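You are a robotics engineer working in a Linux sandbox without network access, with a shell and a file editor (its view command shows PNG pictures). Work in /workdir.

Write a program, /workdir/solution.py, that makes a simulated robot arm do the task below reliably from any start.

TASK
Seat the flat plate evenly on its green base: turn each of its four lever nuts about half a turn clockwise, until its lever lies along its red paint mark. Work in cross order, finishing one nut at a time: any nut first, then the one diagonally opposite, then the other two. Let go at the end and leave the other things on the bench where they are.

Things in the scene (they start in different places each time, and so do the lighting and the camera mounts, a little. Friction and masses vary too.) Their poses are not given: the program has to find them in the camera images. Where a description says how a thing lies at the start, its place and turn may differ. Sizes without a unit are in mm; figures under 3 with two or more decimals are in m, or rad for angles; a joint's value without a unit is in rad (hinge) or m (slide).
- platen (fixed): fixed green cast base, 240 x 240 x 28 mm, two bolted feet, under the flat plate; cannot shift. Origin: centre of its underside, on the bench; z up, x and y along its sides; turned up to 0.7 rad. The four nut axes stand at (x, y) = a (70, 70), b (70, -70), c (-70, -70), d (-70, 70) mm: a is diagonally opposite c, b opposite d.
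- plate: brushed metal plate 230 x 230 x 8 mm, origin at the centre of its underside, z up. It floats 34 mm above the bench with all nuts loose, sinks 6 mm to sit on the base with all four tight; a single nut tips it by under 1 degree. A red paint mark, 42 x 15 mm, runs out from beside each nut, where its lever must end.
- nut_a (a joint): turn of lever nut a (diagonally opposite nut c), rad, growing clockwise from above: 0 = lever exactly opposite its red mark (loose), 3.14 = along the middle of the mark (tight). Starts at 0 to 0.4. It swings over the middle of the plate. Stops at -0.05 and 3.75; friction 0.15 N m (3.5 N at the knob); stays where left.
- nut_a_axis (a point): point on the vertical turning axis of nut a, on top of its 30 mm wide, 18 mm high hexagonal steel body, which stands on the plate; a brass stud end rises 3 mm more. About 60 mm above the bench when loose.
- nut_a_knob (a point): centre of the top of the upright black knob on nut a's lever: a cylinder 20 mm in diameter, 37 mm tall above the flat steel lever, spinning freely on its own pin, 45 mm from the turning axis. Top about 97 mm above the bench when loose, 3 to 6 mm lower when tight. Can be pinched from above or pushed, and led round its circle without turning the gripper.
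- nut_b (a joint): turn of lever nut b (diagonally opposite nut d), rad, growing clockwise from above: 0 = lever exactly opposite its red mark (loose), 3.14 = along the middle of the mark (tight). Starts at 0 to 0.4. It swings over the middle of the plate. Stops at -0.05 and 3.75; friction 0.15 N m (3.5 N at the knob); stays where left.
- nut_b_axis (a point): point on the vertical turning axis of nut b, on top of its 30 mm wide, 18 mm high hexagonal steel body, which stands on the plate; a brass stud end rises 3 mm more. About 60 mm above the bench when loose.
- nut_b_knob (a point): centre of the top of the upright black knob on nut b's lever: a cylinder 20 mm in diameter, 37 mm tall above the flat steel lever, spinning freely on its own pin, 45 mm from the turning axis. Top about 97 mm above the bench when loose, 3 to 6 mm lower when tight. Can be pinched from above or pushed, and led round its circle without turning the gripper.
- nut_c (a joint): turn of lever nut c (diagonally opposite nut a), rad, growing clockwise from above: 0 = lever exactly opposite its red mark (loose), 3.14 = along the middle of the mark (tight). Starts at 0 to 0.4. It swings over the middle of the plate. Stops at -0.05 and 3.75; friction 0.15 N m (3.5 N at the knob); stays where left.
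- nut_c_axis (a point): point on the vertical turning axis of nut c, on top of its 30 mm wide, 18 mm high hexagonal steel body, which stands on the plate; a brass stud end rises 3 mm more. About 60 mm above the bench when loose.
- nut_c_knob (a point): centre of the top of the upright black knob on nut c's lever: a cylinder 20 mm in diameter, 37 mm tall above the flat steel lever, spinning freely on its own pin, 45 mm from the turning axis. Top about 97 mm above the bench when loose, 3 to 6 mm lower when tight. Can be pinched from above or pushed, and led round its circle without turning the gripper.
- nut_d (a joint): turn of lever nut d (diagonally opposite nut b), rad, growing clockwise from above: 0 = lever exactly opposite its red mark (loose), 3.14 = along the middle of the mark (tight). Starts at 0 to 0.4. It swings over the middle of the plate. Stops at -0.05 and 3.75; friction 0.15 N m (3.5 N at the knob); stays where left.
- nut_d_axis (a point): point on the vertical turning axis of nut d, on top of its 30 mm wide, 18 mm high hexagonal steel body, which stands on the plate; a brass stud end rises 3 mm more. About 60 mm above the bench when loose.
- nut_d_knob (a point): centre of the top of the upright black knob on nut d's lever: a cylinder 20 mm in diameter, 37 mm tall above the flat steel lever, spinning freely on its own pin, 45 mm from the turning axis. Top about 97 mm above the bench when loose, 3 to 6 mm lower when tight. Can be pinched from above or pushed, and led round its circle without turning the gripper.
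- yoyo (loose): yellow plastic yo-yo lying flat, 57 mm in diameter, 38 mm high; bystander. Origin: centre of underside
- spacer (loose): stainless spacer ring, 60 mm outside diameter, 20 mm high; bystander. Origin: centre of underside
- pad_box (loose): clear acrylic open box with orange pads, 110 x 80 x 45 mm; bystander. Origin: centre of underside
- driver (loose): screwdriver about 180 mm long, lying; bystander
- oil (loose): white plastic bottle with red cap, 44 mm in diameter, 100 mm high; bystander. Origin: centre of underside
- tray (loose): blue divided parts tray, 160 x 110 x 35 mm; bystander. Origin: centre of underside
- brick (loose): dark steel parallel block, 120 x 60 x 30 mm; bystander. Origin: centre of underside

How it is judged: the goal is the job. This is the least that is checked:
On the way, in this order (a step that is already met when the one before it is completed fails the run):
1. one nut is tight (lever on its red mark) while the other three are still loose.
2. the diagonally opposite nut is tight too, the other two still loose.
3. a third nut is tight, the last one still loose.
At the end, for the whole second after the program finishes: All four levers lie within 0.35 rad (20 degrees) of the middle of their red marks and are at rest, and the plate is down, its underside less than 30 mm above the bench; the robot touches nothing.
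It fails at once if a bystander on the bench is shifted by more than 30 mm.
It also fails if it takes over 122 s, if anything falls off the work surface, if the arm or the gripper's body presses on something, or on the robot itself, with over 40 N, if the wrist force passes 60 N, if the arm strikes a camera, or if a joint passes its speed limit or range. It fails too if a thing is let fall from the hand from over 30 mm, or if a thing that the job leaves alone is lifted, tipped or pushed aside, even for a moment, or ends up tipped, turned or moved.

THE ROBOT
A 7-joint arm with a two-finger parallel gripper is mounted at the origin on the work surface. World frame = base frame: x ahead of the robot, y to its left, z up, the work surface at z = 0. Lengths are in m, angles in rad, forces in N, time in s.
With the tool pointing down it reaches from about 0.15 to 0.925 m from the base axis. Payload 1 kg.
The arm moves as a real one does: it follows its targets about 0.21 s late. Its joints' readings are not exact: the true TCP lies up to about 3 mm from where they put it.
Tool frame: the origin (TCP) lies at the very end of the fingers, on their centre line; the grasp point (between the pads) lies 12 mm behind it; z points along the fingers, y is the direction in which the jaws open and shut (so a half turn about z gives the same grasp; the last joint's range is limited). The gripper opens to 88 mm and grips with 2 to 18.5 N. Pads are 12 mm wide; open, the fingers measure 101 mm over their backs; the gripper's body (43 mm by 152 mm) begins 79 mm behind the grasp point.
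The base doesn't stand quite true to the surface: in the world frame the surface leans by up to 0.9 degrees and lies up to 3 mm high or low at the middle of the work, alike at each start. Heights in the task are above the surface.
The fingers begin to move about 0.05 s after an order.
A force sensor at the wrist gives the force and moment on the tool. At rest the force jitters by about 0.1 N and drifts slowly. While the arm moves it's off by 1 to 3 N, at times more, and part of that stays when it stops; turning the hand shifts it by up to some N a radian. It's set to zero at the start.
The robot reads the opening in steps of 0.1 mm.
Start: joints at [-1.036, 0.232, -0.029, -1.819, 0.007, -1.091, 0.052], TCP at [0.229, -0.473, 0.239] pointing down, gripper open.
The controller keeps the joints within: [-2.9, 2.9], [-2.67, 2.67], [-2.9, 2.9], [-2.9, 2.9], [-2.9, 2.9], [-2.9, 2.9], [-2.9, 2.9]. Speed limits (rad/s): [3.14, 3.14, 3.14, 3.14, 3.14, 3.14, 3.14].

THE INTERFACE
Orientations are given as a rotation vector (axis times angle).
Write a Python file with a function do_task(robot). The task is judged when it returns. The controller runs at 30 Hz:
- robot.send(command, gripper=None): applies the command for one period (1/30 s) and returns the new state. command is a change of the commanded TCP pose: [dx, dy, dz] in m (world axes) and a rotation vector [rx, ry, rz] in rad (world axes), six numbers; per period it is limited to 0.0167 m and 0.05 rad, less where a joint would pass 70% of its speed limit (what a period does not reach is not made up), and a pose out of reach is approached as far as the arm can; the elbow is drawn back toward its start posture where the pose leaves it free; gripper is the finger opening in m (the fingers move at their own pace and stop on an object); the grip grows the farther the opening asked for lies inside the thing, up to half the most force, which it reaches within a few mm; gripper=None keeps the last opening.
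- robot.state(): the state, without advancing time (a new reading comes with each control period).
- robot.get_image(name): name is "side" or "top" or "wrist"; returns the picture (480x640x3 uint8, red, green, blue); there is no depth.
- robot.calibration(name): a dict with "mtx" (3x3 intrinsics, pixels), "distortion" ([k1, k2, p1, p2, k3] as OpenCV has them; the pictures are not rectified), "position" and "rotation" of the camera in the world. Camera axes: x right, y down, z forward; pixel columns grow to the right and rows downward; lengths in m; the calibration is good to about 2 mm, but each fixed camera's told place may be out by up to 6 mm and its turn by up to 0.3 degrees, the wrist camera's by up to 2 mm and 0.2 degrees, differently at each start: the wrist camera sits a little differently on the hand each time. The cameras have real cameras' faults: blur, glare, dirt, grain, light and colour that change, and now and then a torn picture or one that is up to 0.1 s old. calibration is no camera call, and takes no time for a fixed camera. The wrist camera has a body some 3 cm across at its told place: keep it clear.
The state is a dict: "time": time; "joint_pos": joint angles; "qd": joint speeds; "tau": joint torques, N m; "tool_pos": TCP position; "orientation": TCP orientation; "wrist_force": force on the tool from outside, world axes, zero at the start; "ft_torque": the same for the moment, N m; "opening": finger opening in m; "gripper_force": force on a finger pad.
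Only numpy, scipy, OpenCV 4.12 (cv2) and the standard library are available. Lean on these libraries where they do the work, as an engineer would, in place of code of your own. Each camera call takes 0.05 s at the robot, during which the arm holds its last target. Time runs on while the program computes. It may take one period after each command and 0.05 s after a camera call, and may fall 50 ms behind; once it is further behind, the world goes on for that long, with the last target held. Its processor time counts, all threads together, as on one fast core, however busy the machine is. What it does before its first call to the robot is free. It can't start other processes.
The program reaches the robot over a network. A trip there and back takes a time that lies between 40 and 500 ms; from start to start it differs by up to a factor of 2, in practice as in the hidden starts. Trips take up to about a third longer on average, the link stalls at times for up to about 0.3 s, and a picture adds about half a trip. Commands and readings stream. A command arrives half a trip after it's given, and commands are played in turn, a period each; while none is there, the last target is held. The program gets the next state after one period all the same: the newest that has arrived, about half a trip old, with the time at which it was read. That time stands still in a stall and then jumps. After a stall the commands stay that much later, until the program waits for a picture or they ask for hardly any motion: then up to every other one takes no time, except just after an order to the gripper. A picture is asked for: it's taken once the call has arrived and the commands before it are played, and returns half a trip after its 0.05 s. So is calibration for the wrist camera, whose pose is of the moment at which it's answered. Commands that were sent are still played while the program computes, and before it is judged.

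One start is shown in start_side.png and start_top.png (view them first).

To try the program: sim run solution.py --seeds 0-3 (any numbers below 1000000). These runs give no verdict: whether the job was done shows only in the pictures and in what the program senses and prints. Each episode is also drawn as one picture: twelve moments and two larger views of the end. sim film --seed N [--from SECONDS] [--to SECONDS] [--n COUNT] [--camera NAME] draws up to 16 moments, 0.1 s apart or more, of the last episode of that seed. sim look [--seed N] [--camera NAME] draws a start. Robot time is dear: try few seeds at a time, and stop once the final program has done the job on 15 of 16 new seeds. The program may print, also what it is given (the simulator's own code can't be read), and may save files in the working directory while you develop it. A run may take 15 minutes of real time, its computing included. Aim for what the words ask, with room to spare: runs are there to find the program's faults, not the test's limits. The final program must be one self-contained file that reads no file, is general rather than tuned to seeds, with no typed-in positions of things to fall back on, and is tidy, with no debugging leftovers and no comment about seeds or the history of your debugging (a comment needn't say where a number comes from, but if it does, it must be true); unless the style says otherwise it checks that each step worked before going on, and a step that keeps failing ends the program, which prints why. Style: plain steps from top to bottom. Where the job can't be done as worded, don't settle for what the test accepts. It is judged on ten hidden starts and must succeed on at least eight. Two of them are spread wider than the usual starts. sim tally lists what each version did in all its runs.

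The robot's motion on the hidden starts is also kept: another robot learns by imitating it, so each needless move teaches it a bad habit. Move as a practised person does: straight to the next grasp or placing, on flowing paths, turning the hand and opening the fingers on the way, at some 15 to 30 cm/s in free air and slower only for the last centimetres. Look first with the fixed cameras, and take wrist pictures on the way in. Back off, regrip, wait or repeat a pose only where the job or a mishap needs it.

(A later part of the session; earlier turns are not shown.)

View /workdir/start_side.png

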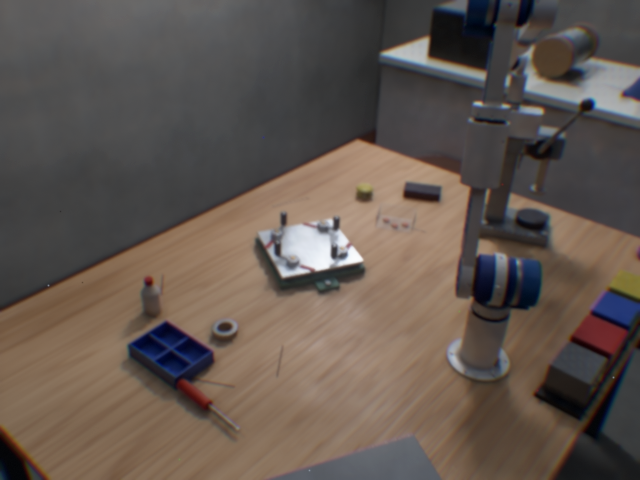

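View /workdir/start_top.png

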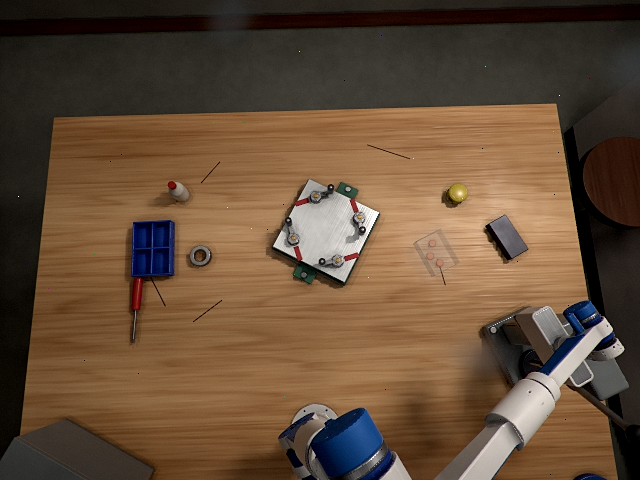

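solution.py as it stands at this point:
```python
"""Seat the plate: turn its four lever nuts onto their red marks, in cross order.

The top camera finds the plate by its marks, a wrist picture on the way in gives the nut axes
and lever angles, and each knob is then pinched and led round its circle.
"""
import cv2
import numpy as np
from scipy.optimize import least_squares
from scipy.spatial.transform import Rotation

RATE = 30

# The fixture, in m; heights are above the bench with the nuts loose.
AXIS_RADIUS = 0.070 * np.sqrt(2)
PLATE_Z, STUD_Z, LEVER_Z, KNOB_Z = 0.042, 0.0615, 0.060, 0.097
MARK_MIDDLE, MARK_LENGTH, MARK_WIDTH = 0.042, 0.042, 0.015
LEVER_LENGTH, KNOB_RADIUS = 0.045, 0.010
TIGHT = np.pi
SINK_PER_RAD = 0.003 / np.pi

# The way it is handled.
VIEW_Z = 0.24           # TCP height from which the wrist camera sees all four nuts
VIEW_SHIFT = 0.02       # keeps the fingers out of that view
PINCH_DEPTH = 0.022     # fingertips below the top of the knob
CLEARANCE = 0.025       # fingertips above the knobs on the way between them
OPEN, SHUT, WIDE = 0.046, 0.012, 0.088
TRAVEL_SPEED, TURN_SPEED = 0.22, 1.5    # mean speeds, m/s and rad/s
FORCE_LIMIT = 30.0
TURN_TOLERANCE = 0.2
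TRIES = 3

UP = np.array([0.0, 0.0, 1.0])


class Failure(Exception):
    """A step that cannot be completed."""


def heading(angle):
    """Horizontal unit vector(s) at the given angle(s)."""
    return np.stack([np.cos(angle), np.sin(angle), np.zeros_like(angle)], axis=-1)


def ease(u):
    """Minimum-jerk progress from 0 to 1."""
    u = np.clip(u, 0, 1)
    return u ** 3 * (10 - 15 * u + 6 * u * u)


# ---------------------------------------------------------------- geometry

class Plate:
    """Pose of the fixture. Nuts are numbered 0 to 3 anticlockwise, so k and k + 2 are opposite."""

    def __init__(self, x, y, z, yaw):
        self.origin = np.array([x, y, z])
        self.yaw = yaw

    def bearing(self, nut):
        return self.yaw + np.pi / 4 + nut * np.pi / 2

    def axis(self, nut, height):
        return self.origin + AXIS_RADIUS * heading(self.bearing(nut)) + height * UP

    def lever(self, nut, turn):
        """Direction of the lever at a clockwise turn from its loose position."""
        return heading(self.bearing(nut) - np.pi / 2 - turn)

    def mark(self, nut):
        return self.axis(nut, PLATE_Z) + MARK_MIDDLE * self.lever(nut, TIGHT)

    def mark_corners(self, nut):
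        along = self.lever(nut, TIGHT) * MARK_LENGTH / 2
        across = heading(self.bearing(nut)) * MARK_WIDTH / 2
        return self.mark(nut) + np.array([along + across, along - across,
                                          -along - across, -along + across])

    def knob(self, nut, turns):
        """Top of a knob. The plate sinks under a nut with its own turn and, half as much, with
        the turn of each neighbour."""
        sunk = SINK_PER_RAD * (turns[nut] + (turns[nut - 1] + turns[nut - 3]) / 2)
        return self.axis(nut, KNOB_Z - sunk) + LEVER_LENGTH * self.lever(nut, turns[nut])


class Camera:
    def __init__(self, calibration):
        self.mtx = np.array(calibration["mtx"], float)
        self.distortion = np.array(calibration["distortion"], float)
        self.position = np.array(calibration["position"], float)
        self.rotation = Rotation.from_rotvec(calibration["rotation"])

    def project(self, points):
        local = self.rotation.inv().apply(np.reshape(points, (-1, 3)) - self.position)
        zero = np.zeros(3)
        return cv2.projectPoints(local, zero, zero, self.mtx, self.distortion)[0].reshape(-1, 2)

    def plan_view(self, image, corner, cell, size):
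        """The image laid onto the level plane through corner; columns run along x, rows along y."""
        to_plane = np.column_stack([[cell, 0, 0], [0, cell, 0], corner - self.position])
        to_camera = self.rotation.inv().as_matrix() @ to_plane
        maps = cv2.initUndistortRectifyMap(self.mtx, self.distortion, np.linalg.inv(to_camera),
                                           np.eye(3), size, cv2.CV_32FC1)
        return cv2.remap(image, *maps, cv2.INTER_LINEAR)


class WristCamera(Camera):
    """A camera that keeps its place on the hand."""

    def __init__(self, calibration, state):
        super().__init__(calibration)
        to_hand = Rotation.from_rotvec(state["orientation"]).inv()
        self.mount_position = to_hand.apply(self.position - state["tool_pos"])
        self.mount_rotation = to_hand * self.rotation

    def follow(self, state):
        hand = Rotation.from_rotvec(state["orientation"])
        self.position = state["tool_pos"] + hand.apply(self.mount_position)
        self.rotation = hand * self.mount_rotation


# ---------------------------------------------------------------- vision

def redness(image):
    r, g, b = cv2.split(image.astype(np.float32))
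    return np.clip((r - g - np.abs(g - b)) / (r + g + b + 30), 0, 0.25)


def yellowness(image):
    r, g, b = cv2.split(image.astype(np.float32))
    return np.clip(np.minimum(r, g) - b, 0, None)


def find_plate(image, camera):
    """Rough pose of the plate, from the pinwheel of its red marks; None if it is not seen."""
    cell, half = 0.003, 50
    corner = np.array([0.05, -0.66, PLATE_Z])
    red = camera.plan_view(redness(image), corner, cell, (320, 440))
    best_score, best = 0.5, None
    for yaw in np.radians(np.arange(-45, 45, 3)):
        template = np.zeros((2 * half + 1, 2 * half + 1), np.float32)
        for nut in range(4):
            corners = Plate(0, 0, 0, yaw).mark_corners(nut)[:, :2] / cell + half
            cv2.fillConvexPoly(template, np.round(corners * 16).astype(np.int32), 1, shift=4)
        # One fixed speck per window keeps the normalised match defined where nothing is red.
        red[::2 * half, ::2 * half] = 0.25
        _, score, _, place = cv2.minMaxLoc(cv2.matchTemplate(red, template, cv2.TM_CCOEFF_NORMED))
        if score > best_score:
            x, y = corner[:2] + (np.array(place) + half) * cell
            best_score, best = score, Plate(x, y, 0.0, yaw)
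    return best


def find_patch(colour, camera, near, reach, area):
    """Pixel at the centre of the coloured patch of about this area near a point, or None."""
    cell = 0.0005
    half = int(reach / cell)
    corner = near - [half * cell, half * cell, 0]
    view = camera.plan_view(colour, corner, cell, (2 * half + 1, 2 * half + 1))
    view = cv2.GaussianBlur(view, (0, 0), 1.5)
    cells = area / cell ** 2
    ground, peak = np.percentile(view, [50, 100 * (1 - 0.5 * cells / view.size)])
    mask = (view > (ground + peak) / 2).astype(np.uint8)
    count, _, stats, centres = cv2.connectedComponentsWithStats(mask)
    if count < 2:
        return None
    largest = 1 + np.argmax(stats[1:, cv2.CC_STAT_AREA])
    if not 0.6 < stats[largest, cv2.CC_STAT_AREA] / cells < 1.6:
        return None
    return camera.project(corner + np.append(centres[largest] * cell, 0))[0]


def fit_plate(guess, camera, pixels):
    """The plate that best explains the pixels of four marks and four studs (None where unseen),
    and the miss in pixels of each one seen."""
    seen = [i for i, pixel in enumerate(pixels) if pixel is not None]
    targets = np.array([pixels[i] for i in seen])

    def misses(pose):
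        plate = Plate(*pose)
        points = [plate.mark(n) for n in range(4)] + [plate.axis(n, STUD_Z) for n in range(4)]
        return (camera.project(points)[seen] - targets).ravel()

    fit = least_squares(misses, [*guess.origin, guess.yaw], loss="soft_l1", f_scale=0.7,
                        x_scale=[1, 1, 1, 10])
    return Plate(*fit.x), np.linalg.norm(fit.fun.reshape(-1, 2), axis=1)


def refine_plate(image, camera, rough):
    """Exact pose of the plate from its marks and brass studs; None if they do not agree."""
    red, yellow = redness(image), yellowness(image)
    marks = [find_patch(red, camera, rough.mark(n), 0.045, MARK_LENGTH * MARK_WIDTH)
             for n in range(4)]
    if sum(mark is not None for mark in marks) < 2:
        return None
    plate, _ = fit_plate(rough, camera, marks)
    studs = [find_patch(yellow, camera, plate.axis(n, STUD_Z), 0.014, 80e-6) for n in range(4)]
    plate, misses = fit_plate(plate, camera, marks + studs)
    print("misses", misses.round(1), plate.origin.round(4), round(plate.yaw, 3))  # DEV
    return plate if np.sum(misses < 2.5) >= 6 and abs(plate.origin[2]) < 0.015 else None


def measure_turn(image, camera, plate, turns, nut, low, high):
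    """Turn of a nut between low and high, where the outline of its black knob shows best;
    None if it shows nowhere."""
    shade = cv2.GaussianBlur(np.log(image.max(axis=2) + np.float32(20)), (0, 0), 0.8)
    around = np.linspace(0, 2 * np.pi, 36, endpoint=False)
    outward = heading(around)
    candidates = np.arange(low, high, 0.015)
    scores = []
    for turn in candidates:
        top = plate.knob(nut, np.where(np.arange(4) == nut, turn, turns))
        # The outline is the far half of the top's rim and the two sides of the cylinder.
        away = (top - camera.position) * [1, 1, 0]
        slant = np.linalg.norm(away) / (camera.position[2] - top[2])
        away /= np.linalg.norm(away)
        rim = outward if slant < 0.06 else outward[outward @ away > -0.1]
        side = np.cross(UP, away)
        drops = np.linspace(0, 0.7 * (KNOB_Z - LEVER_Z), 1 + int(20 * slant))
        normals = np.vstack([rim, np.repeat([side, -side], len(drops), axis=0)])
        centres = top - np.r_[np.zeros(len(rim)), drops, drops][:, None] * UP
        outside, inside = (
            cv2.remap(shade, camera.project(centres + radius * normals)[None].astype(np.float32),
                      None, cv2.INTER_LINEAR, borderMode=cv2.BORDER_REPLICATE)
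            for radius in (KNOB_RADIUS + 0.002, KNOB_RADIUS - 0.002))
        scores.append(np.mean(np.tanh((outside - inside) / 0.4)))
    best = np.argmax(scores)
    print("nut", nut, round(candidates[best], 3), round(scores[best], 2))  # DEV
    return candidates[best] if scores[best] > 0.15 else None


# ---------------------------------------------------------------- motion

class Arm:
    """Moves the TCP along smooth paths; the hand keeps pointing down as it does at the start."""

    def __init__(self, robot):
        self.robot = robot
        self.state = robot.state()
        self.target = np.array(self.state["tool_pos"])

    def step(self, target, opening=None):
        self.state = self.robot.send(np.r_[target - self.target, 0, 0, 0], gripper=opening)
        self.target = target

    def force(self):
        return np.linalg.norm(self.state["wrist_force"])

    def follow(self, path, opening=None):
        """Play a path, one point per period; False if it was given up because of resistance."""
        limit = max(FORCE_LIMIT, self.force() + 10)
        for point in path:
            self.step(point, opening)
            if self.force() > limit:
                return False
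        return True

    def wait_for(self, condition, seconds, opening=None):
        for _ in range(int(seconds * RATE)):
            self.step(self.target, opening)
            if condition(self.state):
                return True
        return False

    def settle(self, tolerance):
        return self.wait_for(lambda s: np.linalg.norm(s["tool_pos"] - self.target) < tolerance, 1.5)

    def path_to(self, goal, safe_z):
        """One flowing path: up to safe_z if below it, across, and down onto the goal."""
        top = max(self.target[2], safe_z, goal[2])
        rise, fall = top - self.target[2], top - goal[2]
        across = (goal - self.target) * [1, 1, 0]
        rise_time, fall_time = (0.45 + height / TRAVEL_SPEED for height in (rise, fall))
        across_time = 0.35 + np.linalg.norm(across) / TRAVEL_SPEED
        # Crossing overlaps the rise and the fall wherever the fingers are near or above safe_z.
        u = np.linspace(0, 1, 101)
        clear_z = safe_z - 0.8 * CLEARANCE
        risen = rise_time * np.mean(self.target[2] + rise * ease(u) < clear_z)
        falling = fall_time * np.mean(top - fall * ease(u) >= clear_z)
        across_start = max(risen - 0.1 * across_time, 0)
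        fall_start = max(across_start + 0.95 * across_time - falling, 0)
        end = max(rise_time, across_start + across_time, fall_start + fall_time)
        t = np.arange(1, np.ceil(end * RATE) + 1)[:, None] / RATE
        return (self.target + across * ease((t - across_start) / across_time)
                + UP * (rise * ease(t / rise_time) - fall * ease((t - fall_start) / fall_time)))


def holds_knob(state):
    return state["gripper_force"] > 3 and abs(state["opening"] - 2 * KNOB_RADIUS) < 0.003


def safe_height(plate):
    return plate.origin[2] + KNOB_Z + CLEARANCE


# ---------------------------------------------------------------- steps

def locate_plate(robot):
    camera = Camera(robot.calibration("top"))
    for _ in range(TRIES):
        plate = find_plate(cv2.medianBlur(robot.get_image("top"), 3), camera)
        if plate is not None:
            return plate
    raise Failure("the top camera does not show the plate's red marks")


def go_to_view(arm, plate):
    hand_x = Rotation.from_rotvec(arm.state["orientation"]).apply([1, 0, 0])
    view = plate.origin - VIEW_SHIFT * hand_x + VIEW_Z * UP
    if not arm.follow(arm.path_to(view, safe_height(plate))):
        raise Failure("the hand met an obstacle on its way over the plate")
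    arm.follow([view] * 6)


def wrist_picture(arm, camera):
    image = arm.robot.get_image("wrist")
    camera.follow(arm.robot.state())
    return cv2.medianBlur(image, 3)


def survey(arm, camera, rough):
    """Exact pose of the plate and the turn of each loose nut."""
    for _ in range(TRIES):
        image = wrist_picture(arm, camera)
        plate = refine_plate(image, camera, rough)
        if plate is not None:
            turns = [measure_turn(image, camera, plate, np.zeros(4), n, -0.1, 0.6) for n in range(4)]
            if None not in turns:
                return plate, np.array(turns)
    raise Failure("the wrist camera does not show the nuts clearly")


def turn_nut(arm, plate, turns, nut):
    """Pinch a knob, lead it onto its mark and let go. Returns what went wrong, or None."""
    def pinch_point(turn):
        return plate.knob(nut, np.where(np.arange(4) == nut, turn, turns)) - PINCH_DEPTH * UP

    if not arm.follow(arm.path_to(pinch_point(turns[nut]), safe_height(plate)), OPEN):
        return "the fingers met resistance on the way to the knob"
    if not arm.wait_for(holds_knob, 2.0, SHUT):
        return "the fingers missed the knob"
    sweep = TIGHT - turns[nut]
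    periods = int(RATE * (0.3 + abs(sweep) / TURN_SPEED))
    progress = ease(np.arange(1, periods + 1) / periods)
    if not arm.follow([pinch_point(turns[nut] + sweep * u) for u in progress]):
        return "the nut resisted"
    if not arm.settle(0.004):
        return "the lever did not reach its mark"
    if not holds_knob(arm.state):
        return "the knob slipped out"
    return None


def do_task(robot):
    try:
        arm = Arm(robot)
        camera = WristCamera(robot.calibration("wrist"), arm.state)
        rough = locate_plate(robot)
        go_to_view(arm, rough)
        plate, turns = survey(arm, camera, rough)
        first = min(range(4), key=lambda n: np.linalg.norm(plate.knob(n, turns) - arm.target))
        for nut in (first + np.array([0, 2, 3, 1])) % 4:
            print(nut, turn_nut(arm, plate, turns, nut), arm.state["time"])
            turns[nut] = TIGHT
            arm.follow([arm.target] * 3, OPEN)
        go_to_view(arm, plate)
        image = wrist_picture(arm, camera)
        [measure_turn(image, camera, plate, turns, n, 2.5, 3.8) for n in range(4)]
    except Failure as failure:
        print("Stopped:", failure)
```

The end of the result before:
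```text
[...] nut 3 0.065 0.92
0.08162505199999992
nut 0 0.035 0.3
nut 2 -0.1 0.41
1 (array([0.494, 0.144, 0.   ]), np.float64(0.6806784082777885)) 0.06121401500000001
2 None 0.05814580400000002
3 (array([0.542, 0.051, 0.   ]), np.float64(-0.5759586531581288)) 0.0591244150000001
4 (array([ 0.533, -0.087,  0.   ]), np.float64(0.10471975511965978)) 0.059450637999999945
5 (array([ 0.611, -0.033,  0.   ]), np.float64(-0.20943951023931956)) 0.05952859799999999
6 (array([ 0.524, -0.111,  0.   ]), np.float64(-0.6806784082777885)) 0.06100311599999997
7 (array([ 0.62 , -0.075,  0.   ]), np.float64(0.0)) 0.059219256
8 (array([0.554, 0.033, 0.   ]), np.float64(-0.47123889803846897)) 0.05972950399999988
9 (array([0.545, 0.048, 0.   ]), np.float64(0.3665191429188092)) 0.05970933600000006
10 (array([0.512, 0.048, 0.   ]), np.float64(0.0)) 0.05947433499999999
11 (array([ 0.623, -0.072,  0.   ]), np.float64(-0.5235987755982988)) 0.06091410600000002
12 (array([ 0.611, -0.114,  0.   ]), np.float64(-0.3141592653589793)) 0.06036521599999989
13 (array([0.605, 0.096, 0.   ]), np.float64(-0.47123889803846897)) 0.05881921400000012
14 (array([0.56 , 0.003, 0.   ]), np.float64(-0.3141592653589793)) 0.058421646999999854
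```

```bash
cd /workdir/dev; cat > t2.py <<'E'
import sys; sys.path.insert(0,'..')
from solution import *
import pickle,glob,time
def draw(im,cam,p,T,s=2):
    o=cv2.resize(im[...,::-1],None,fx=s,fy=s,interpolation=cv2.INTER_CUBIC); a=heading(np.linspace(0,6.283,20))
    def pl(P,c): cv2.polylines(o,[np.int32(((cam.project(P)+.5)*s-.5)*16)],True,c,1,cv2.LINE_AA,4)
    for n in range(4):
        pl(p.knob(n,T)+.01*a,(0,255,0)); pl(p.knob(n,T)+.01*a-.037*UP,(255,255,0)); pl(p.mark_corners(n),(255,0,0)); pl(p.axis(n,.063)+.005*a,(255,0,0))
    return o
if __name__=="__main__":
  rows=[]
  for f in sorted(glob.glob('e1*'))[:2]:
    b,log,sh=pickle.load(open(f,'rb'))
    im,c,_,_=sh[2]; cam=Camera(c); im=cv2.medianBlur(im,3)
    p=refine_plate(im,cam,Plate(b[1],b[2],0,b[3])); 
    T=np.array([measure_turn(im,cam,p,np.zeros(4),n,-.1,.6) for n in range(4)])
    rows.append(np.hstack([draw(sh[i][0],Camera(sh[i][1]),p,T)[:760,x:x+900] for i,x in ((2,200),(3,380))]))
  cv2.imwrite('z.png',np.vstack(rows))
E
python3 t2.py >/dev/null
```

View /workdir/dev/z.png

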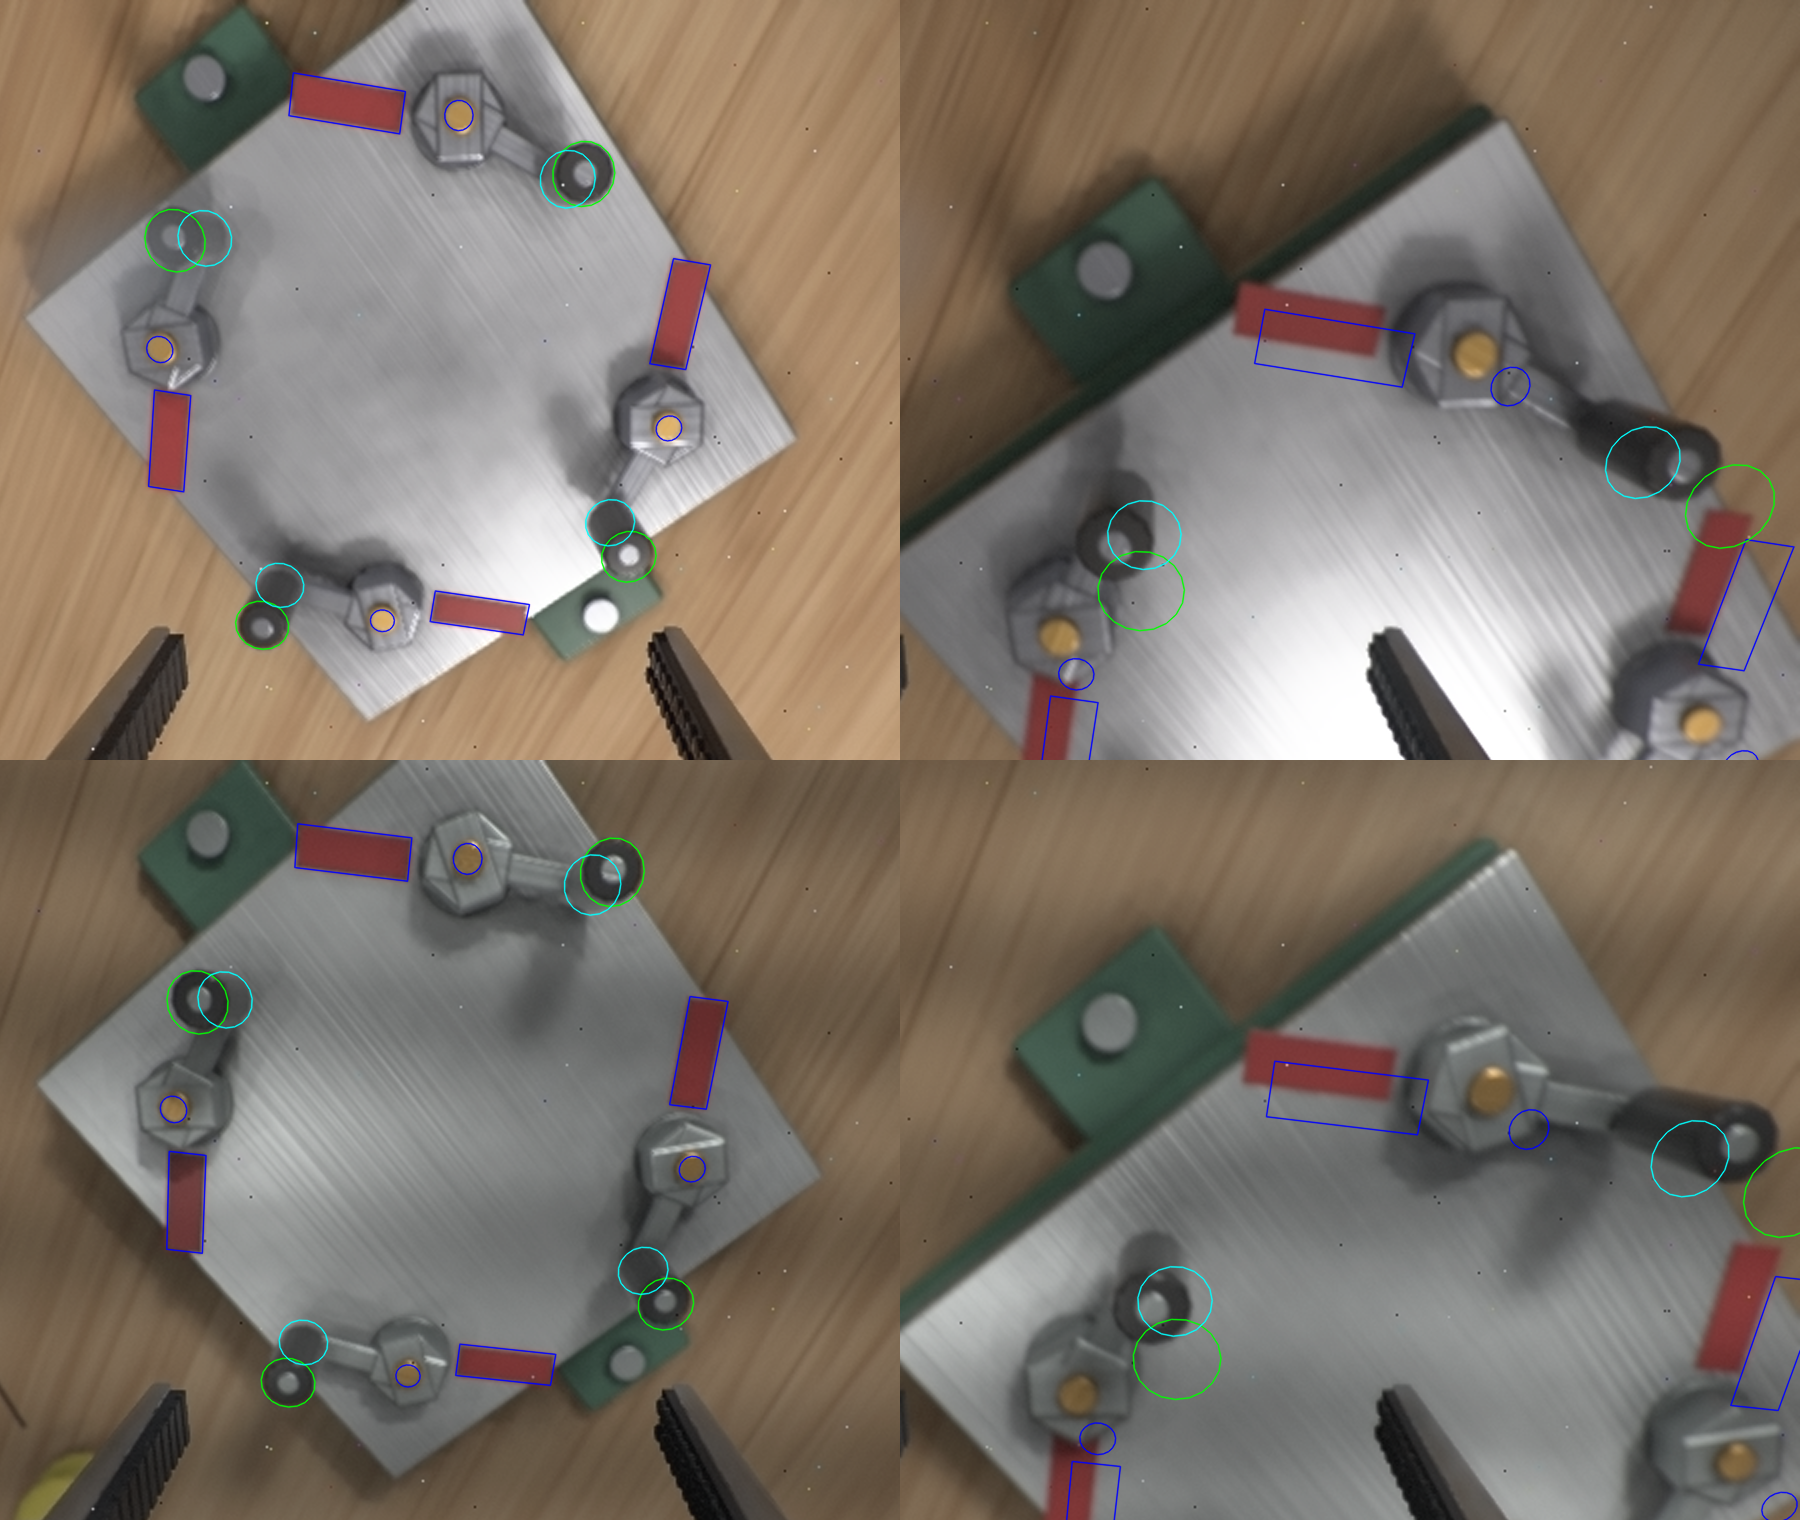

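```bash
cd /workdir; sed -i 's/arm.follow(\[view\] \* 6)/arm.follow([view] * 9)/' solution.py; cat solution.py dev/wrap.py > dev/s.py; sim run dev/s.py --seeds 20-21; python3 -c "import matplotlib"
cat > dev/plot.py <<'E'
import pickle,sys,numpy as np
log,shots,cal=pickle.load(open(sys.argv[1],'rb'))
from scipy.spatial.transform import Rotation as R
Ri=R.from_rotvec(log[0][2]['orientation']).inv()
a,b,st=map(int,sys.argv[2:5])
for i in range(a,min(b,len(log)),st):
    p,g,s=log[i]; print(i,'%.2f'%s['time'],(Ri.apply(p)*1e3).round(1),(Ri.apply(s['tool_pos'])*1e3).round(1),Ri.apply(s['wrist_force']).round(1),g,'%.1f %.1f'%(s['opening']*1e3,s['gripper_force']))
E
```

```text
seed 20: ran (27.77 s, 0.27 s of it while the program computed)
  peaks (forces smoothed over 0.04 s; joint_speed as a share of its limit): {'wrist_N': 19.32, 'joint_speed': 0.23}
  printed:
    misses [0.8 0.2 0.5 0.4 0.4 0.3 0.1 1.4] [ 0.5053 -0.1165  0.0018] 0.034
    nut 0 0.095 0.58
    nut 1 0.23 0.78
    nut 2 0.11 0.7
    nut 3 0.305 0.83
    1 None 8.6833
    3 None 13.6833
    0 None 18.5333
    2 None 23.8
    nut 0 3.175 0.81
    nut 1 3.07 0.8
    nut 2 3.055 0.86
    nut 3 3.115 0.43
    run_84861211
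seed 21: ran (29.04 s, 0.28 s of it while the program computed)
  peaks (forces smoothed over 0.04 s; joint_speed as a share of its limit): {'wrist_N': 20.96, 'joint_speed': 0.28}
  printed:
    misses [0.8 0.6 0.8 0.7 0.6 0.3 0.4 0.4] [0.5323 0.1236 0.0032] -0.575
    nut 0 0.095 0.8
    nut 1 0.035 0.85
    nut 2 0.125 0.68
    nut 3 0.26 0.7
    1 None 10.0917
    3 None 15.3083
    0 None 19.9583
    2 None 25.225
    nut 0 3.16 0.83
    nut 1 3.1 0.85
    nut 2 3.07 0.58
    nut 3 3.115 0.67
    run_72616302
seed 20 drawn, picture: /workdir/pics/film_6_20.png
seed 21 drawn, picture: /workdir/pics/film_6_21.png
2 run
Traceback (most recent call last):
  File "<string>", line 1, in <module>
    import matplotlib
ModuleNotFoundError: No module named 'matplotlib'
```

```bash
cd /workdir; python3 dev/plot.py dev/run_72616302.pkl 120 700 4
```

View /workdir/pics/film_6_21.png

```text
120 5.53 [  86.  -549.9 -231.1] [  97.7 -538.6 -240.5] [-0.1 -0.6 -0.2] 0.046 88.1 0.0
124 5.69 [  67.5 -568.6 -211.6] [  97.7 -538.6 -240.5] [-0.2 -0.5  0.1] 0.046 88.1 0.0
128 5.83 [  48.6 -587.6 -182.5] [  97.5 -538.7 -240.4] [ 0.1 -0.5 -0.1] 0.046 73.7 0.0
132 5.92 [  38.1 -598.3 -148.8] [  96.5 -539.8 -239.6] [ 0.   0.1 -0. ] 0.046 58.7 0.0
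136 6.08 [  36.6 -599.8 -117.1] [  87.3 -549.8 -231.8] [-0.1  0.5 -0.7] 0.046 46.4 0.0
140 6.22 [  36.6 -599.8  -93.3] [  70.8 -566.4 -214. ] [-0.6  0.1 -0.3] 0.046 46.0 0.0
144 6.34 [  36.7 -599.8  -80.9] [  55.2 -582.2 -191.1] [-0.3  0.1 -0.5] 0.046 46.0 0.0
148 6.47 [  36.7 -599.8  -78. ] [  42.7 -595.3 -160.8] [ 0.2 -0.8 -0.2] 0.046 46.0 0.0
152 6.61 [  36.7 -599.8  -78. ] [  37.6 -600.2 -129.5] [-0.2 -0.5  0.2] 0.012 46.0 0.0
156 6.74 [  36.7 -599.8  -78. ] [  36.3 -600.9 -103.6] [-0.2  0.4  0.1] 0.012 46.0 0.0
160 6.86 [  36.7 -599.8  -78. ] [  36.3 -600.6  -88.9] [-0.6 -0.4  0.1] 0.012 46.0 0.0
164 7.03 [  36.7 -599.8  -78. ] [  36.9 -600.2  -80.8] [ 0.  -0.6  0. ] 0.012 37.1 0.0
168 7.12 [  36.7 -599.8  -78. ] [  37.2 -599.6  -79.6] [ 0.3  3.1 -0.1] 0.012 19.8 2.7
172 7.27 [  36.8 -599.7  -78. ] [  37.  -599.3  -78.9] [-0.  -0.1 -1.4] 0.012 19.8 9.3
176 7.39 [  37.8 -599.4  -78. ] [  37.  -599.2  -78.6] [-0.  -0.1 -1.8] 0.012 19.8 9.3
180 7.54 [  40.5 -598.5  -77.9] [  37.1 -599.3  -78.4] [ 0.   0.1 -1.7] 0.012 19.8 9.3
184 7.70 [  45.3 -596.3  -77.8] [  37.2 -599.4  -78.3] [-0.   0.3 -1.8] 0.012 19.8 9.3
188 7.83 [  51.9 -592.1  -77.7] [  37.2 -599.4  -78.3] [ 0.1  0.4 -2. ] 0.012 19.8 9.3
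192 7.96 [  59.3 -585.   -77.5] [  37.4 -599.5  -78.3] [-0.5  0.1 -1.8] 0.012 19.8 9.3
196 8.09 [  65.6 -574.5  -77.2] [  38.2 -599.4  -78.4] [-1.8 -0.1 -1.9] 0.012 19.8 9.3
200 8.22 [  69.2 -561.3  -76.9] [  39.7 -599.4  -78.4] [-3.6 -0.7 -2.5] 0.012 19.8 9.3
204 8.36 [  68.4 -546.8  -76.6] [  44.1 -597.5  -78.1] [-3.1 -1.8 -2.3] 0.012 19.8 9.3
208 8.50 [  63.  -533.2  -76.3] [  52.8 -592.   -78.3] [-2.6 -3.2 -2. ] 0.012 19.8 9.3
212 8.63 [  54.  -522.5  -76. ] [  61.6 -583.2  -78.2] [-1.9 -4.4 -0.2] 0.012 19.8 9.3
216 8.74 [  43.4 -515.6  -75.7] [  67.3 -573.7  -77.9] [-0.9 -4.5 -0. ] 0.012 19.8 9.3
220 8.90 [  33.1 -512.3  -75.5] [  71.1 -557.2  -77.5] [ 0.1 -4.7 -0.8] 0.012 19.8 9.3
224 9.04 [  24.7 -511.4  -75.3] [  69.1 -542.1  -77.2] [ 1.3 -4.6 -0.5] 0.012 19.8 9.3
228 9.18 [  18.8 -511.8  -75.1] [  62.4 -529.5  -76.8] [ 1.9 -5.1 -0.9] 0.012 19.8 9.3
232 9.26 [  15.4 -512.4  -75.1] [  56.7 -523.1  -76.5] [ 2.3 -3.6 -1.1] 0.012 19.8 9.3
236 9.41 [  14.  -512.7  -75. ] [  44.8 -515.1  -75.9] [ 4.  -2.5 -0.6] 0.012 19.8 9.3
240 9.57 [  13.8 -512.7  -75. ] [  32.7 -511.3  -75.4] [ 3.9 -1.9 -1. ] 0.012 19.8 9.3
244 9.67 [  13.8 -512.7  -75. ] [  26.5 -510.7  -75.2] [ 3.8 -1.4 -1.5] 0.012 19.8 9.3
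248 9.83 [  13.8 -512.7  -75. ] [  19.2 -510.8  -75.1] [ 3.8 -0.8 -0.1] 0.012 19.8 9.3
252 9.83 [  13.8 -512.7  -75. ] [  19.2 -510.8  -75.1] [ 3.8 -0.8 -0.1] 0.012 19.8 9.3
256 10.09 [  13.8 -512.7  -75. ] [  14.9 -511.4  -75.5] [ 3.6 -1.2  0.3] 0.012 19.8 9.2
260 10.24 [  13.8 -512.7  -75.1] [  14.4 -511.8  -75.3] [ 3.6 -0.4 -0.1] 0.046 19.8 9.2
264 10.37 [  13.7 -512.7  -80. ] [  14.3 -511.9  -75.3] [ 3.5 -0.4  0.2] 0.046 19.8 9.2
268 10.50 [  13.8 -512.7  -94.7] [  14.3 -512.1  -75.3] [ 3.5 -0.2  0.1] 0.046 19.8 9.2
272 10.57 [  18.4 -511.6 -112.5] [  14.3 -512.1  -75.3] [3.3 0.  0.1] 0.046 19.8 9.2
276 10.68 [  34.3 -507.9 -123.5] [  14.3 -512.2  -75.3] [ 3.6  0.3 -0. ] 0.046 19.8 9.2
280 10.84 [  62.4 -501.2 -125.2] [  11.7 -513.2  -75.5] [-0.4  0.1 -0.3] 0.046 38.5 0.0
284 10.95 [  98.3 -492.8 -125.2] [  12.1 -513.2  -75.7] [-0.1 -0.2 -0.3] 0.046 45.3 0.0
288 11.18 [ 135.5 -484.  -125.3] [  13.8 -512.3  -87.6] [ 0.5 -0.5  0.6] 0.046 46.0 0.0
292 11.28 [ 166.7 -476.6 -125.3] [  15.2 -512.5 -100.7] [ 0.4 -0.8  0.4] 0.046 46.0 0.0
296 11.42 [ 186.7 -471.9 -122. ] [  23.8 -511.  -115.5] [-0.8  0.  -0.7] 0.046 46.0 0.0
300 11.51 [ 194.5 -470.  -109.1] [  36.6 -508.2 -121.5] [-0.9  0.1  0.4] 0.046 46.0 0.0
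304 11.70 [ 195.2 -469.9  -91.8] [  78.2 -500.1 -126.3] [-0.  -1.3  0.4] 0.046 46.0 0.0
308 11.83 [ 195.2 -469.9  -80.2] [ 113.8 -491.4 -126.8] [ 0.6 -0.7 -0.3] 0.046 46.0 0.0
312 11.93 [ 195.2 -469.9  -78. ] [ 137.4 -484.7 -127.1] [0.5 0.3 0.5] 0.046 46.0 0.0
316 12.10 [ 195.2 -469.9  -78. ] [ 173.3 -475.7 -125.9] [ 0.4 -0.2 -1. ] 0.012 46.0 0.0
320 12.19 [ 195.2 -469.9  -78. ] [ 185.  -473.4 -121.4] [-0.5 -0.1 -0.2] 0.012 46.0 0.0
324 12.33 [ 195.2 -469.9  -78. ] [ 193.5 -472.  -107.1] [0.5 0.1 0. ] 0.012 46.0 0.0
328 12.51 [ 195.2 -469.9  -78. ] [ 195.9 -469.5  -87.6] [ 0.3 -0.1 -0.2] 0.012 46.0 0.0
332 12.63 [ 195.2 -469.9  -78. ] [ 195.7 -469.6  -81.1] [-0.1  0.4  0.1] 0.012 39.7 0.0
336 12.75 [ 195.2 -469.9  -78. ] [ 195.6 -469.6  -79.4] [-0.6  4.6 -3.1] 0.012 19.8 3.1
340 12.89 [ 195. -470.  -78.] [ 195.8 -469.7  -79. ] [ 0.   1.2 -2. ] 0.012 19.8 9.2
344 13.03 [ 193.5 -470.8  -78. ] [ 196.  -469.7  -78.8] [ 0.1  0.9 -1.7] 0.012 19.8 9.3
348 13.12 [ 190.3 -473.   -77.9] [ 195.9 -469.7  -78.7] [-0.   0.9 -2. ] 0.012 19.8 9.3
352 13.28 [ 185.3 -477.3  -77.7] [ 196.  -469.7  -78.5] [ 0.5  1.2 -2. ] 0.012 19.8 9.3
356 13.43 [ 179.4 -484.4  -77.5] [ 196.  -469.7  -78.4] [ 0.9  1.2 -1.8] 0.012 19.8 9.3
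360 13.56 [ 174.2 -494.8  -77.3] [ 195.9 -469.8  -78.4] [ 1.6  1.4 -2.3] 0.012 19.8 9.3
364 13.69 [ 171.8 -507.9  -77. ] [ 195.1 -470.2  -78.3] [ 3.3  1.7 -3.1] 0.012 19.8 9.3
368 13.80 [ 173.6 -522.2  -76.7] [ 192.1 -472.1  -78. ] [ 3.6  1.8 -2.8] 0.012 19.8 9.3
372 13.96 [ 180.  -535.3  -76.4] [ 184.9 -478.5  -77.8] [ 3.2  2.2 -3.2] 0.012 19.8 9.3
376 14.07 [ 189.7 -545.4  -76.1] [ 179.5 -485.7  -77.6] [ 3.   3.3 -3. ] 0.012 19.8 9.3
380 14.23 [ 200.7 -551.4  -75.8] [ 174.  -498.8  -77.2] [ 1.9  3.5 -3.9] 0.012 19.8 9.3
384 14.37 [ 210.9 -554.   -75.6] [ 172.5 -512.2  -76.7] [ 1.   4.  -3.6] 0.012 19.8 9.3
388 14.50 [ 218.8 -554.3  -75.5] [ 174.8 -526.4  -76.5] [ 0.1  3.9 -3.9] 0.012 19.8 9.3
392 14.57 [ 224.  -553.8  -75.3] [ 178.1 -533.5  -76.3] [-0.9  4.2 -4.1] 0.012 19.8 9.3
396 14.77 [ 226.6 -553.3  -75.3] [ 191.1 -547.3  -75.7] [-2.6  3.7 -2.3] 0.012 19.8 9.3
400 14.91 [ 227.4 -553.1  -75.3] [ 202.5 -552.5  -75.4] [-3.6  2.9 -1.2] 0.012 19.8 9.3
404 15.00 [ 227.5 -553.1  -75.3] [ 209.3 -554.   -75.3] [-3.4  1.9 -0.3] 0.012 19.8 9.3
408 15.16 [ 227.5 -553.1  -75.3] [ 218.7 -554.3  -75.3] [-3.9  1.6  0.8] 0.012 19.8 9.3
412 15.31 [ 227.5 -553.1  -75.3] [ 224.2 -553.7  -75.4] [-4.   0.6  1.5] 0.012 19.8 9.3
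416 15.41 [ 227.5 -553.1  -75.3] [ 226.2 -553.4  -75.4] [-3.5  1.   1.6] 0.046 19.8 9.3
420 15.56 [ 227.5 -553.1  -80.3] [ 227.4 -553.2  -75.6] [-3.7  0.8  1.3] 0.046 19.8 9.3
424 15.70 [ 227.4 -553.1  -95. ] [ 227.7 -553.1  -75.6] [-3.6  0.9  1.1] 0.046 19.8 9.3
428 15.82 [ 225.5 -555.9 -112.8] [ 229.9 -554.3  -76.5] [-0.2 -0.5 -0.1] 0.046 27.3 0.0
432 15.93 [ 215.9 -570.3 -123.7] [ 230.7 -554.6  -76.8] [ 0.1 -0.4 -0.2] 0.046 42.8 0.0
436 16.02 [ 201.4 -592.  -125.2] [ 230.5 -554.   -77. ] [ 0.1 -0.6  0.2] 0.046 45.5 0.0
440 16.22 [ 190.  -609.1 -119.5] [ 229.  -552.   -88.1] [-0.5 -0.7  0.5] 0.046 46.0 0.0
444 16.37 [ 186.6 -614.3 -104.1] [ 227.9 -555.1 -106.4] [ 0.6 -0.9  0.2] 0.046 46.0 0.0
448 16.49 [ 186.6 -614.3  -86.6] [ 221.6 -565.2 -118.7] [0.7 0.6 0.3] 0.046 46.0 0.0
452 16.62 [ 186.6 -614.3  -76.5] [ 209.9 -582.5 -125.2] [ 0.3 -0.  -0.4] 0.046 46.0 0.0
456 16.74 [ 186.6 -614.3  -75.2] [ 197.6 -599.8 -122.9] [ 0.1  0.1 -0.7] 0.012 46.0 0.0
460 16.88 [ 186.6 -614.3  -75.2] [ 189.5 -610.2 -111.1] [ 0.2 -0.2 -0.4] 0.012 46.0 0.0
464 16.98 [ 186.6 -614.3  -75.2] [ 188.2 -613.5  -99.9] [ 0.3 -0.9 -0.4] 0.012 46.0 0.0
468 17.16 [ 186.6 -614.3  -75.2] [ 187.6 -613.8  -82.5] [ 0.4 -0.7 -0.3] 0.012 45.3 0.0
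472 17.29 [ 186.6 -614.3  -75.2] [ 187.5 -614.   -77.5] [-0.1 -0.4 -0.1] 0.012 25.7 0.0
476 17.43 [ 186.6 -614.2  -75.2] [ 187.6 -614.6  -77.1] [-0.  -0.5 -1.3] 0.012 19.8 9.3
480 17.57 [ 186.2 -613.1  -75.2] [ 187.6 -614.7  -76.7] [ 0.4 -0.1 -2.4] 0.012 19.8 9.3
484 17.68 [ 185.  -610.3  -75.1] [ 187.5 -614.7  -76.6] [ 0.4  0.1 -3.2] 0.012 19.8 9.3
488 17.77 [ 182.4 -605.4  -75. ] [ 187.6 -614.7  -76.5] [ 0.4  0.1 -4. ] 0.012 19.8 9.3
492 17.88 [ 177.4 -598.8  -74.8] [ 187.4 -614.8  -76.5] [ 0.2  0.2 -4.6] 0.012 19.8 9.3
496 18.11 [ 169.4 -591.8  -74.6] [ 187.5 -614.8  -76.2] [ 1.1 -1.1 -7.6] 0.012 19.8 9.3
500 18.23 [ 158.  -586.3  -74.3] [ 187.1 -613.8  -76.4] [ 2.3 -3.6 -6. ] 0.012 19.8 9.3
504 18.37 [ 144.1 -584.1  -74. ] [ 184.7 -609.9  -76.5] [ 3.5 -3.  -6.6] 0.012 19.8 9.3
508 18.51 [ 129.6 -586.5  -73.7] [ 180.7 -603.6  -76.6] [ 3.7 -2.9 -7.7] 0.012 19.8 9.3
512 18.63 [ 116.7 -593.4  -73.4] [ 174.6 -597.3  -76.7] [ 3.4 -2.  -9.2] 0.012 19.8 9.3
516 18.77 [ 107.2 -603.4  -73. ] [ 165.3 -590.9  -76.9] [  5.6  -0.6 -10.4] 0.012 19.8 9.3
520 18.91 [ 101.6 -614.3  -72.8] [ 154.  -586.7  -76.9] [  6.    2.9 -13.7] 0.012 19.8 9.3
524 19.03 [  99.4 -624.1  -72.6] [ 142.2 -585.   -76.4] [  5.9   7.6 -16.4] 0.012 19.8 9.3
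528 19.16 [  99.2 -631.6  -72.4] [ 129.5 -585.9  -75.3] [  1.7  10.8 -16.9] 0.012 19.8 9.3
532 19.30 [  99.8 -636.5  -72.3] [ 114.5 -594.5  -74.3] [ -2.1  10.1 -17.4] 0.012 19.8 9.3
536 19.44 [ 100.2 -639.   -72.2] [ 103.8 -608.7  -74.2] [ -1.5   5.2 -12.9] 0.012 19.8 9.3
540 19.56 [ 100.4 -639.7  -72.2] [ 100.3 -618.4  -74.1] [ -1.6   4.2 -11.8] 0.012 19.8 9.3
544 19.68 [ 100.4 -639.8  -72.2] [  99.2 -626.6  -73.9] [ -0.8   3.7 -11.3] 0.012 19.8 9.3
548 19.82 [ 100.4 -639.8  -72.2] [  99.2 -633.1  -73.8] [ -1.1   2.9 -11.3] 0.012 19.8 9.3
552 19.96 [ 100.4 -639.8  -72.2] [  99.5 -636.6  -73.7] [ -0.8   2.9 -10.4] 0.012 19.8 9.3
556 20.06 [ 100.4 -639.8  -72.3] [  99.6 -638.   -73.7] [ -0.8   3.1 -10.4] 0.046 19.8 9.3
560 20.22 [ 100.4 -639.8  -77.2] [  99.8 -638.7  -73.7] [ -0.8   3.1 -10.4] 0.046 19.8 9.3
564 20.38 [ 100.4 -639.7  -92.3] [  99.8 -638.9  -73.7] [ -0.8   3.4 -10.5] 0.046 19.8 9.3
568 20.48 [  99.5 -636.  -110.8] [  99.5 -638.9  -71.8] [ 0.3 -0.1  0.4] 0.046 30.0 0.0
572 20.64 [  95.9 -621.5 -122.9] [  99.4 -638.6  -71. ] [ 0.4 -0.2  0.2] 0.046 45.3 0.0
576 20.77 [  89.5 -594.9 -125.2] [  99.8 -637.8  -74.2] [ 0.4 -0.2  0.5] 0.046 46.0 0.0
580 20.88 [  80.9 -559.5 -125.2] [ 100.2 -638.6  -84.8] [0.7 0.  0.3] 0.046 46.0 0.0
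584 21.02 [  71.7 -521.7 -125.2] [  99.9 -637.  -104.8] [-0.5 -1.  -0.5] 0.046 46.0 0.0
588 21.15 [  63.6 -488.5 -125.2] [  97.6 -627.7 -118.3] [ 0.3 -1.  -0.2] 0.046 46.0 0.0
592 21.30 [  58.  -465.3 -123.8] [  92.6 -605.1 -124.4] [ 0.4 -0.9 -0.3] 0.046 46.0 0.0
596 21.41 [  55.4 -454.5 -113.3] [  87.  -582.8 -125.6] [-0.3  0.2 -0.3] 0.046 46.0 0.0
600 21.54 [  55.  -452.8  -95.7] [  78.6 -548.6 -126.2] [0.1 0.3 0.1] 0.046 46.0 0.0
604 21.66 [  55.  -452.8  -80.6] [  71.1 -517.6 -126.5] [-0.1 -0.2  0.2] 0.046 46.0 0.0
608 21.82 [  55.  -452.8  -75.2] [  62.6 -482.6 -126. ] [0.2 0.2 0.5] 0.046 46.0 0.0
612 21.97 [  55.  -452.8  -75.1] [  57.8 -462.9 -119.3] [ 0.2 -0.2  0.2] 0.012 46.0 0.0
616 22.09 [  55.  -452.8  -75.1] [  56.3 -456.6 -107. ] [ 0.8  0.  -0.4] 0.012 46.0 0.0
620 22.24 [  55.  -452.8  -75.1] [  55.8 -453.7  -89. ] [-0.2  0.1  0.3] 0.012 46.0 0.0
624 22.36 [  55.  -452.8  -75.1] [  55.7 -452.8  -80.1] [-0.1 -0.6  0.4] 0.012 46.0 0.0
628 22.50 [  55.  -452.8  -75.1] [  55.6 -452.9  -76.7] [ 0.7 -0.5  0.2] 0.012 27.3 0.0
632 22.62 [  55.1 -452.8  -75.1] [  55.7 -451.8  -75.8] [-0.3  1.7 -2.6] 0.012 19.8 9.3
636 22.77 [  55.3 -453.5  -75.1] [  55.6 -451.9  -75.5] [-0.5  2.2 -2.6] 0.012 19.8 9.3
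640 22.87 [  56.3 -455.8  -75. ] [  55.6 -451.8  -75.4] [-0.6  2.4 -2.8] 0.012 19.8 9.3
644 23.04 [  58.6 -460.1  -74.9] [  55.5 -451.8  -75.1] [-0.5  2.6 -2.8] 0.012 19.8 9.3
648 23.14 [  63.  -466.2  -74.8] [  55.5 -451.8  -75.1] [-0.4  2.5 -2.6] 0.012 19.8 9.3
652 23.28 [  70.4 -473.   -74.5] [  55.6 -452.1  -75.1] [-0.8  3.4 -3. ] 0.012 19.8 9.3
656 23.41 [  81.  -478.8  -74.3] [  56.  -453.5  -75.1] [-0.5  3.3 -2.3] 0.012 19.8 9.3
660 23.57 [  94.3 -481.7  -74. ] [  57.2 -457.   -75.1] [-0.6  4.1 -2.7] 0.012 19.8 9.3
664 23.70 [ 108.7 -480.2  -73.7] [  60.4 -462.   -75. ] [-0.7  4.9 -2.5] 0.012 19.8 9.3
668 23.82 [ 122.  -474.2  -73.4] [  65.1 -467.4  -74.9] [-1.1  4.2 -3.1] 0.012 19.8 9.3
672 23.97 [ 132.3 -464.8  -73.2] [  74.3 -474.4  -74.7] [-1.1  5.1 -4. ] 0.012 19.8 9.3
676 24.11 [ 138.7 -454.   -72.9] [  86.  -479.2  -74.4] [-2.4  5.4 -4.3] 0.012 19.8 9.3
680 24.22 [ 141.5 -443.9  -72.7] [  96.1 -480.9  -74.2] [-3.5  4.6 -3.6] 0.012 19.8 9.3
684 24.37 [ 142.1 -435.8  -72.5] [ 110.3 -479.9  -74.1] [-4.8  1.1  0.6] 0.012 19.8 9.3
688 24.48 [ 141.6 -430.2  -72.4] [ 121.9 -475.7  -73.7] [-4.3 -1.8  0.4] 0.012 19.8 9.3
692 24.61 [ 141.1 -427.2  -72.3] [ 132.3 -466.6  -73.7] [-2.7 -3.7  1.8] 0.012 19.8 9.3
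696 24.70 [ 140.8 -426.2  -72.3] [ 137.8 -458.6  -73.7] [-2.2 -4.6  1.8] 0.012 19.8 9.3
```

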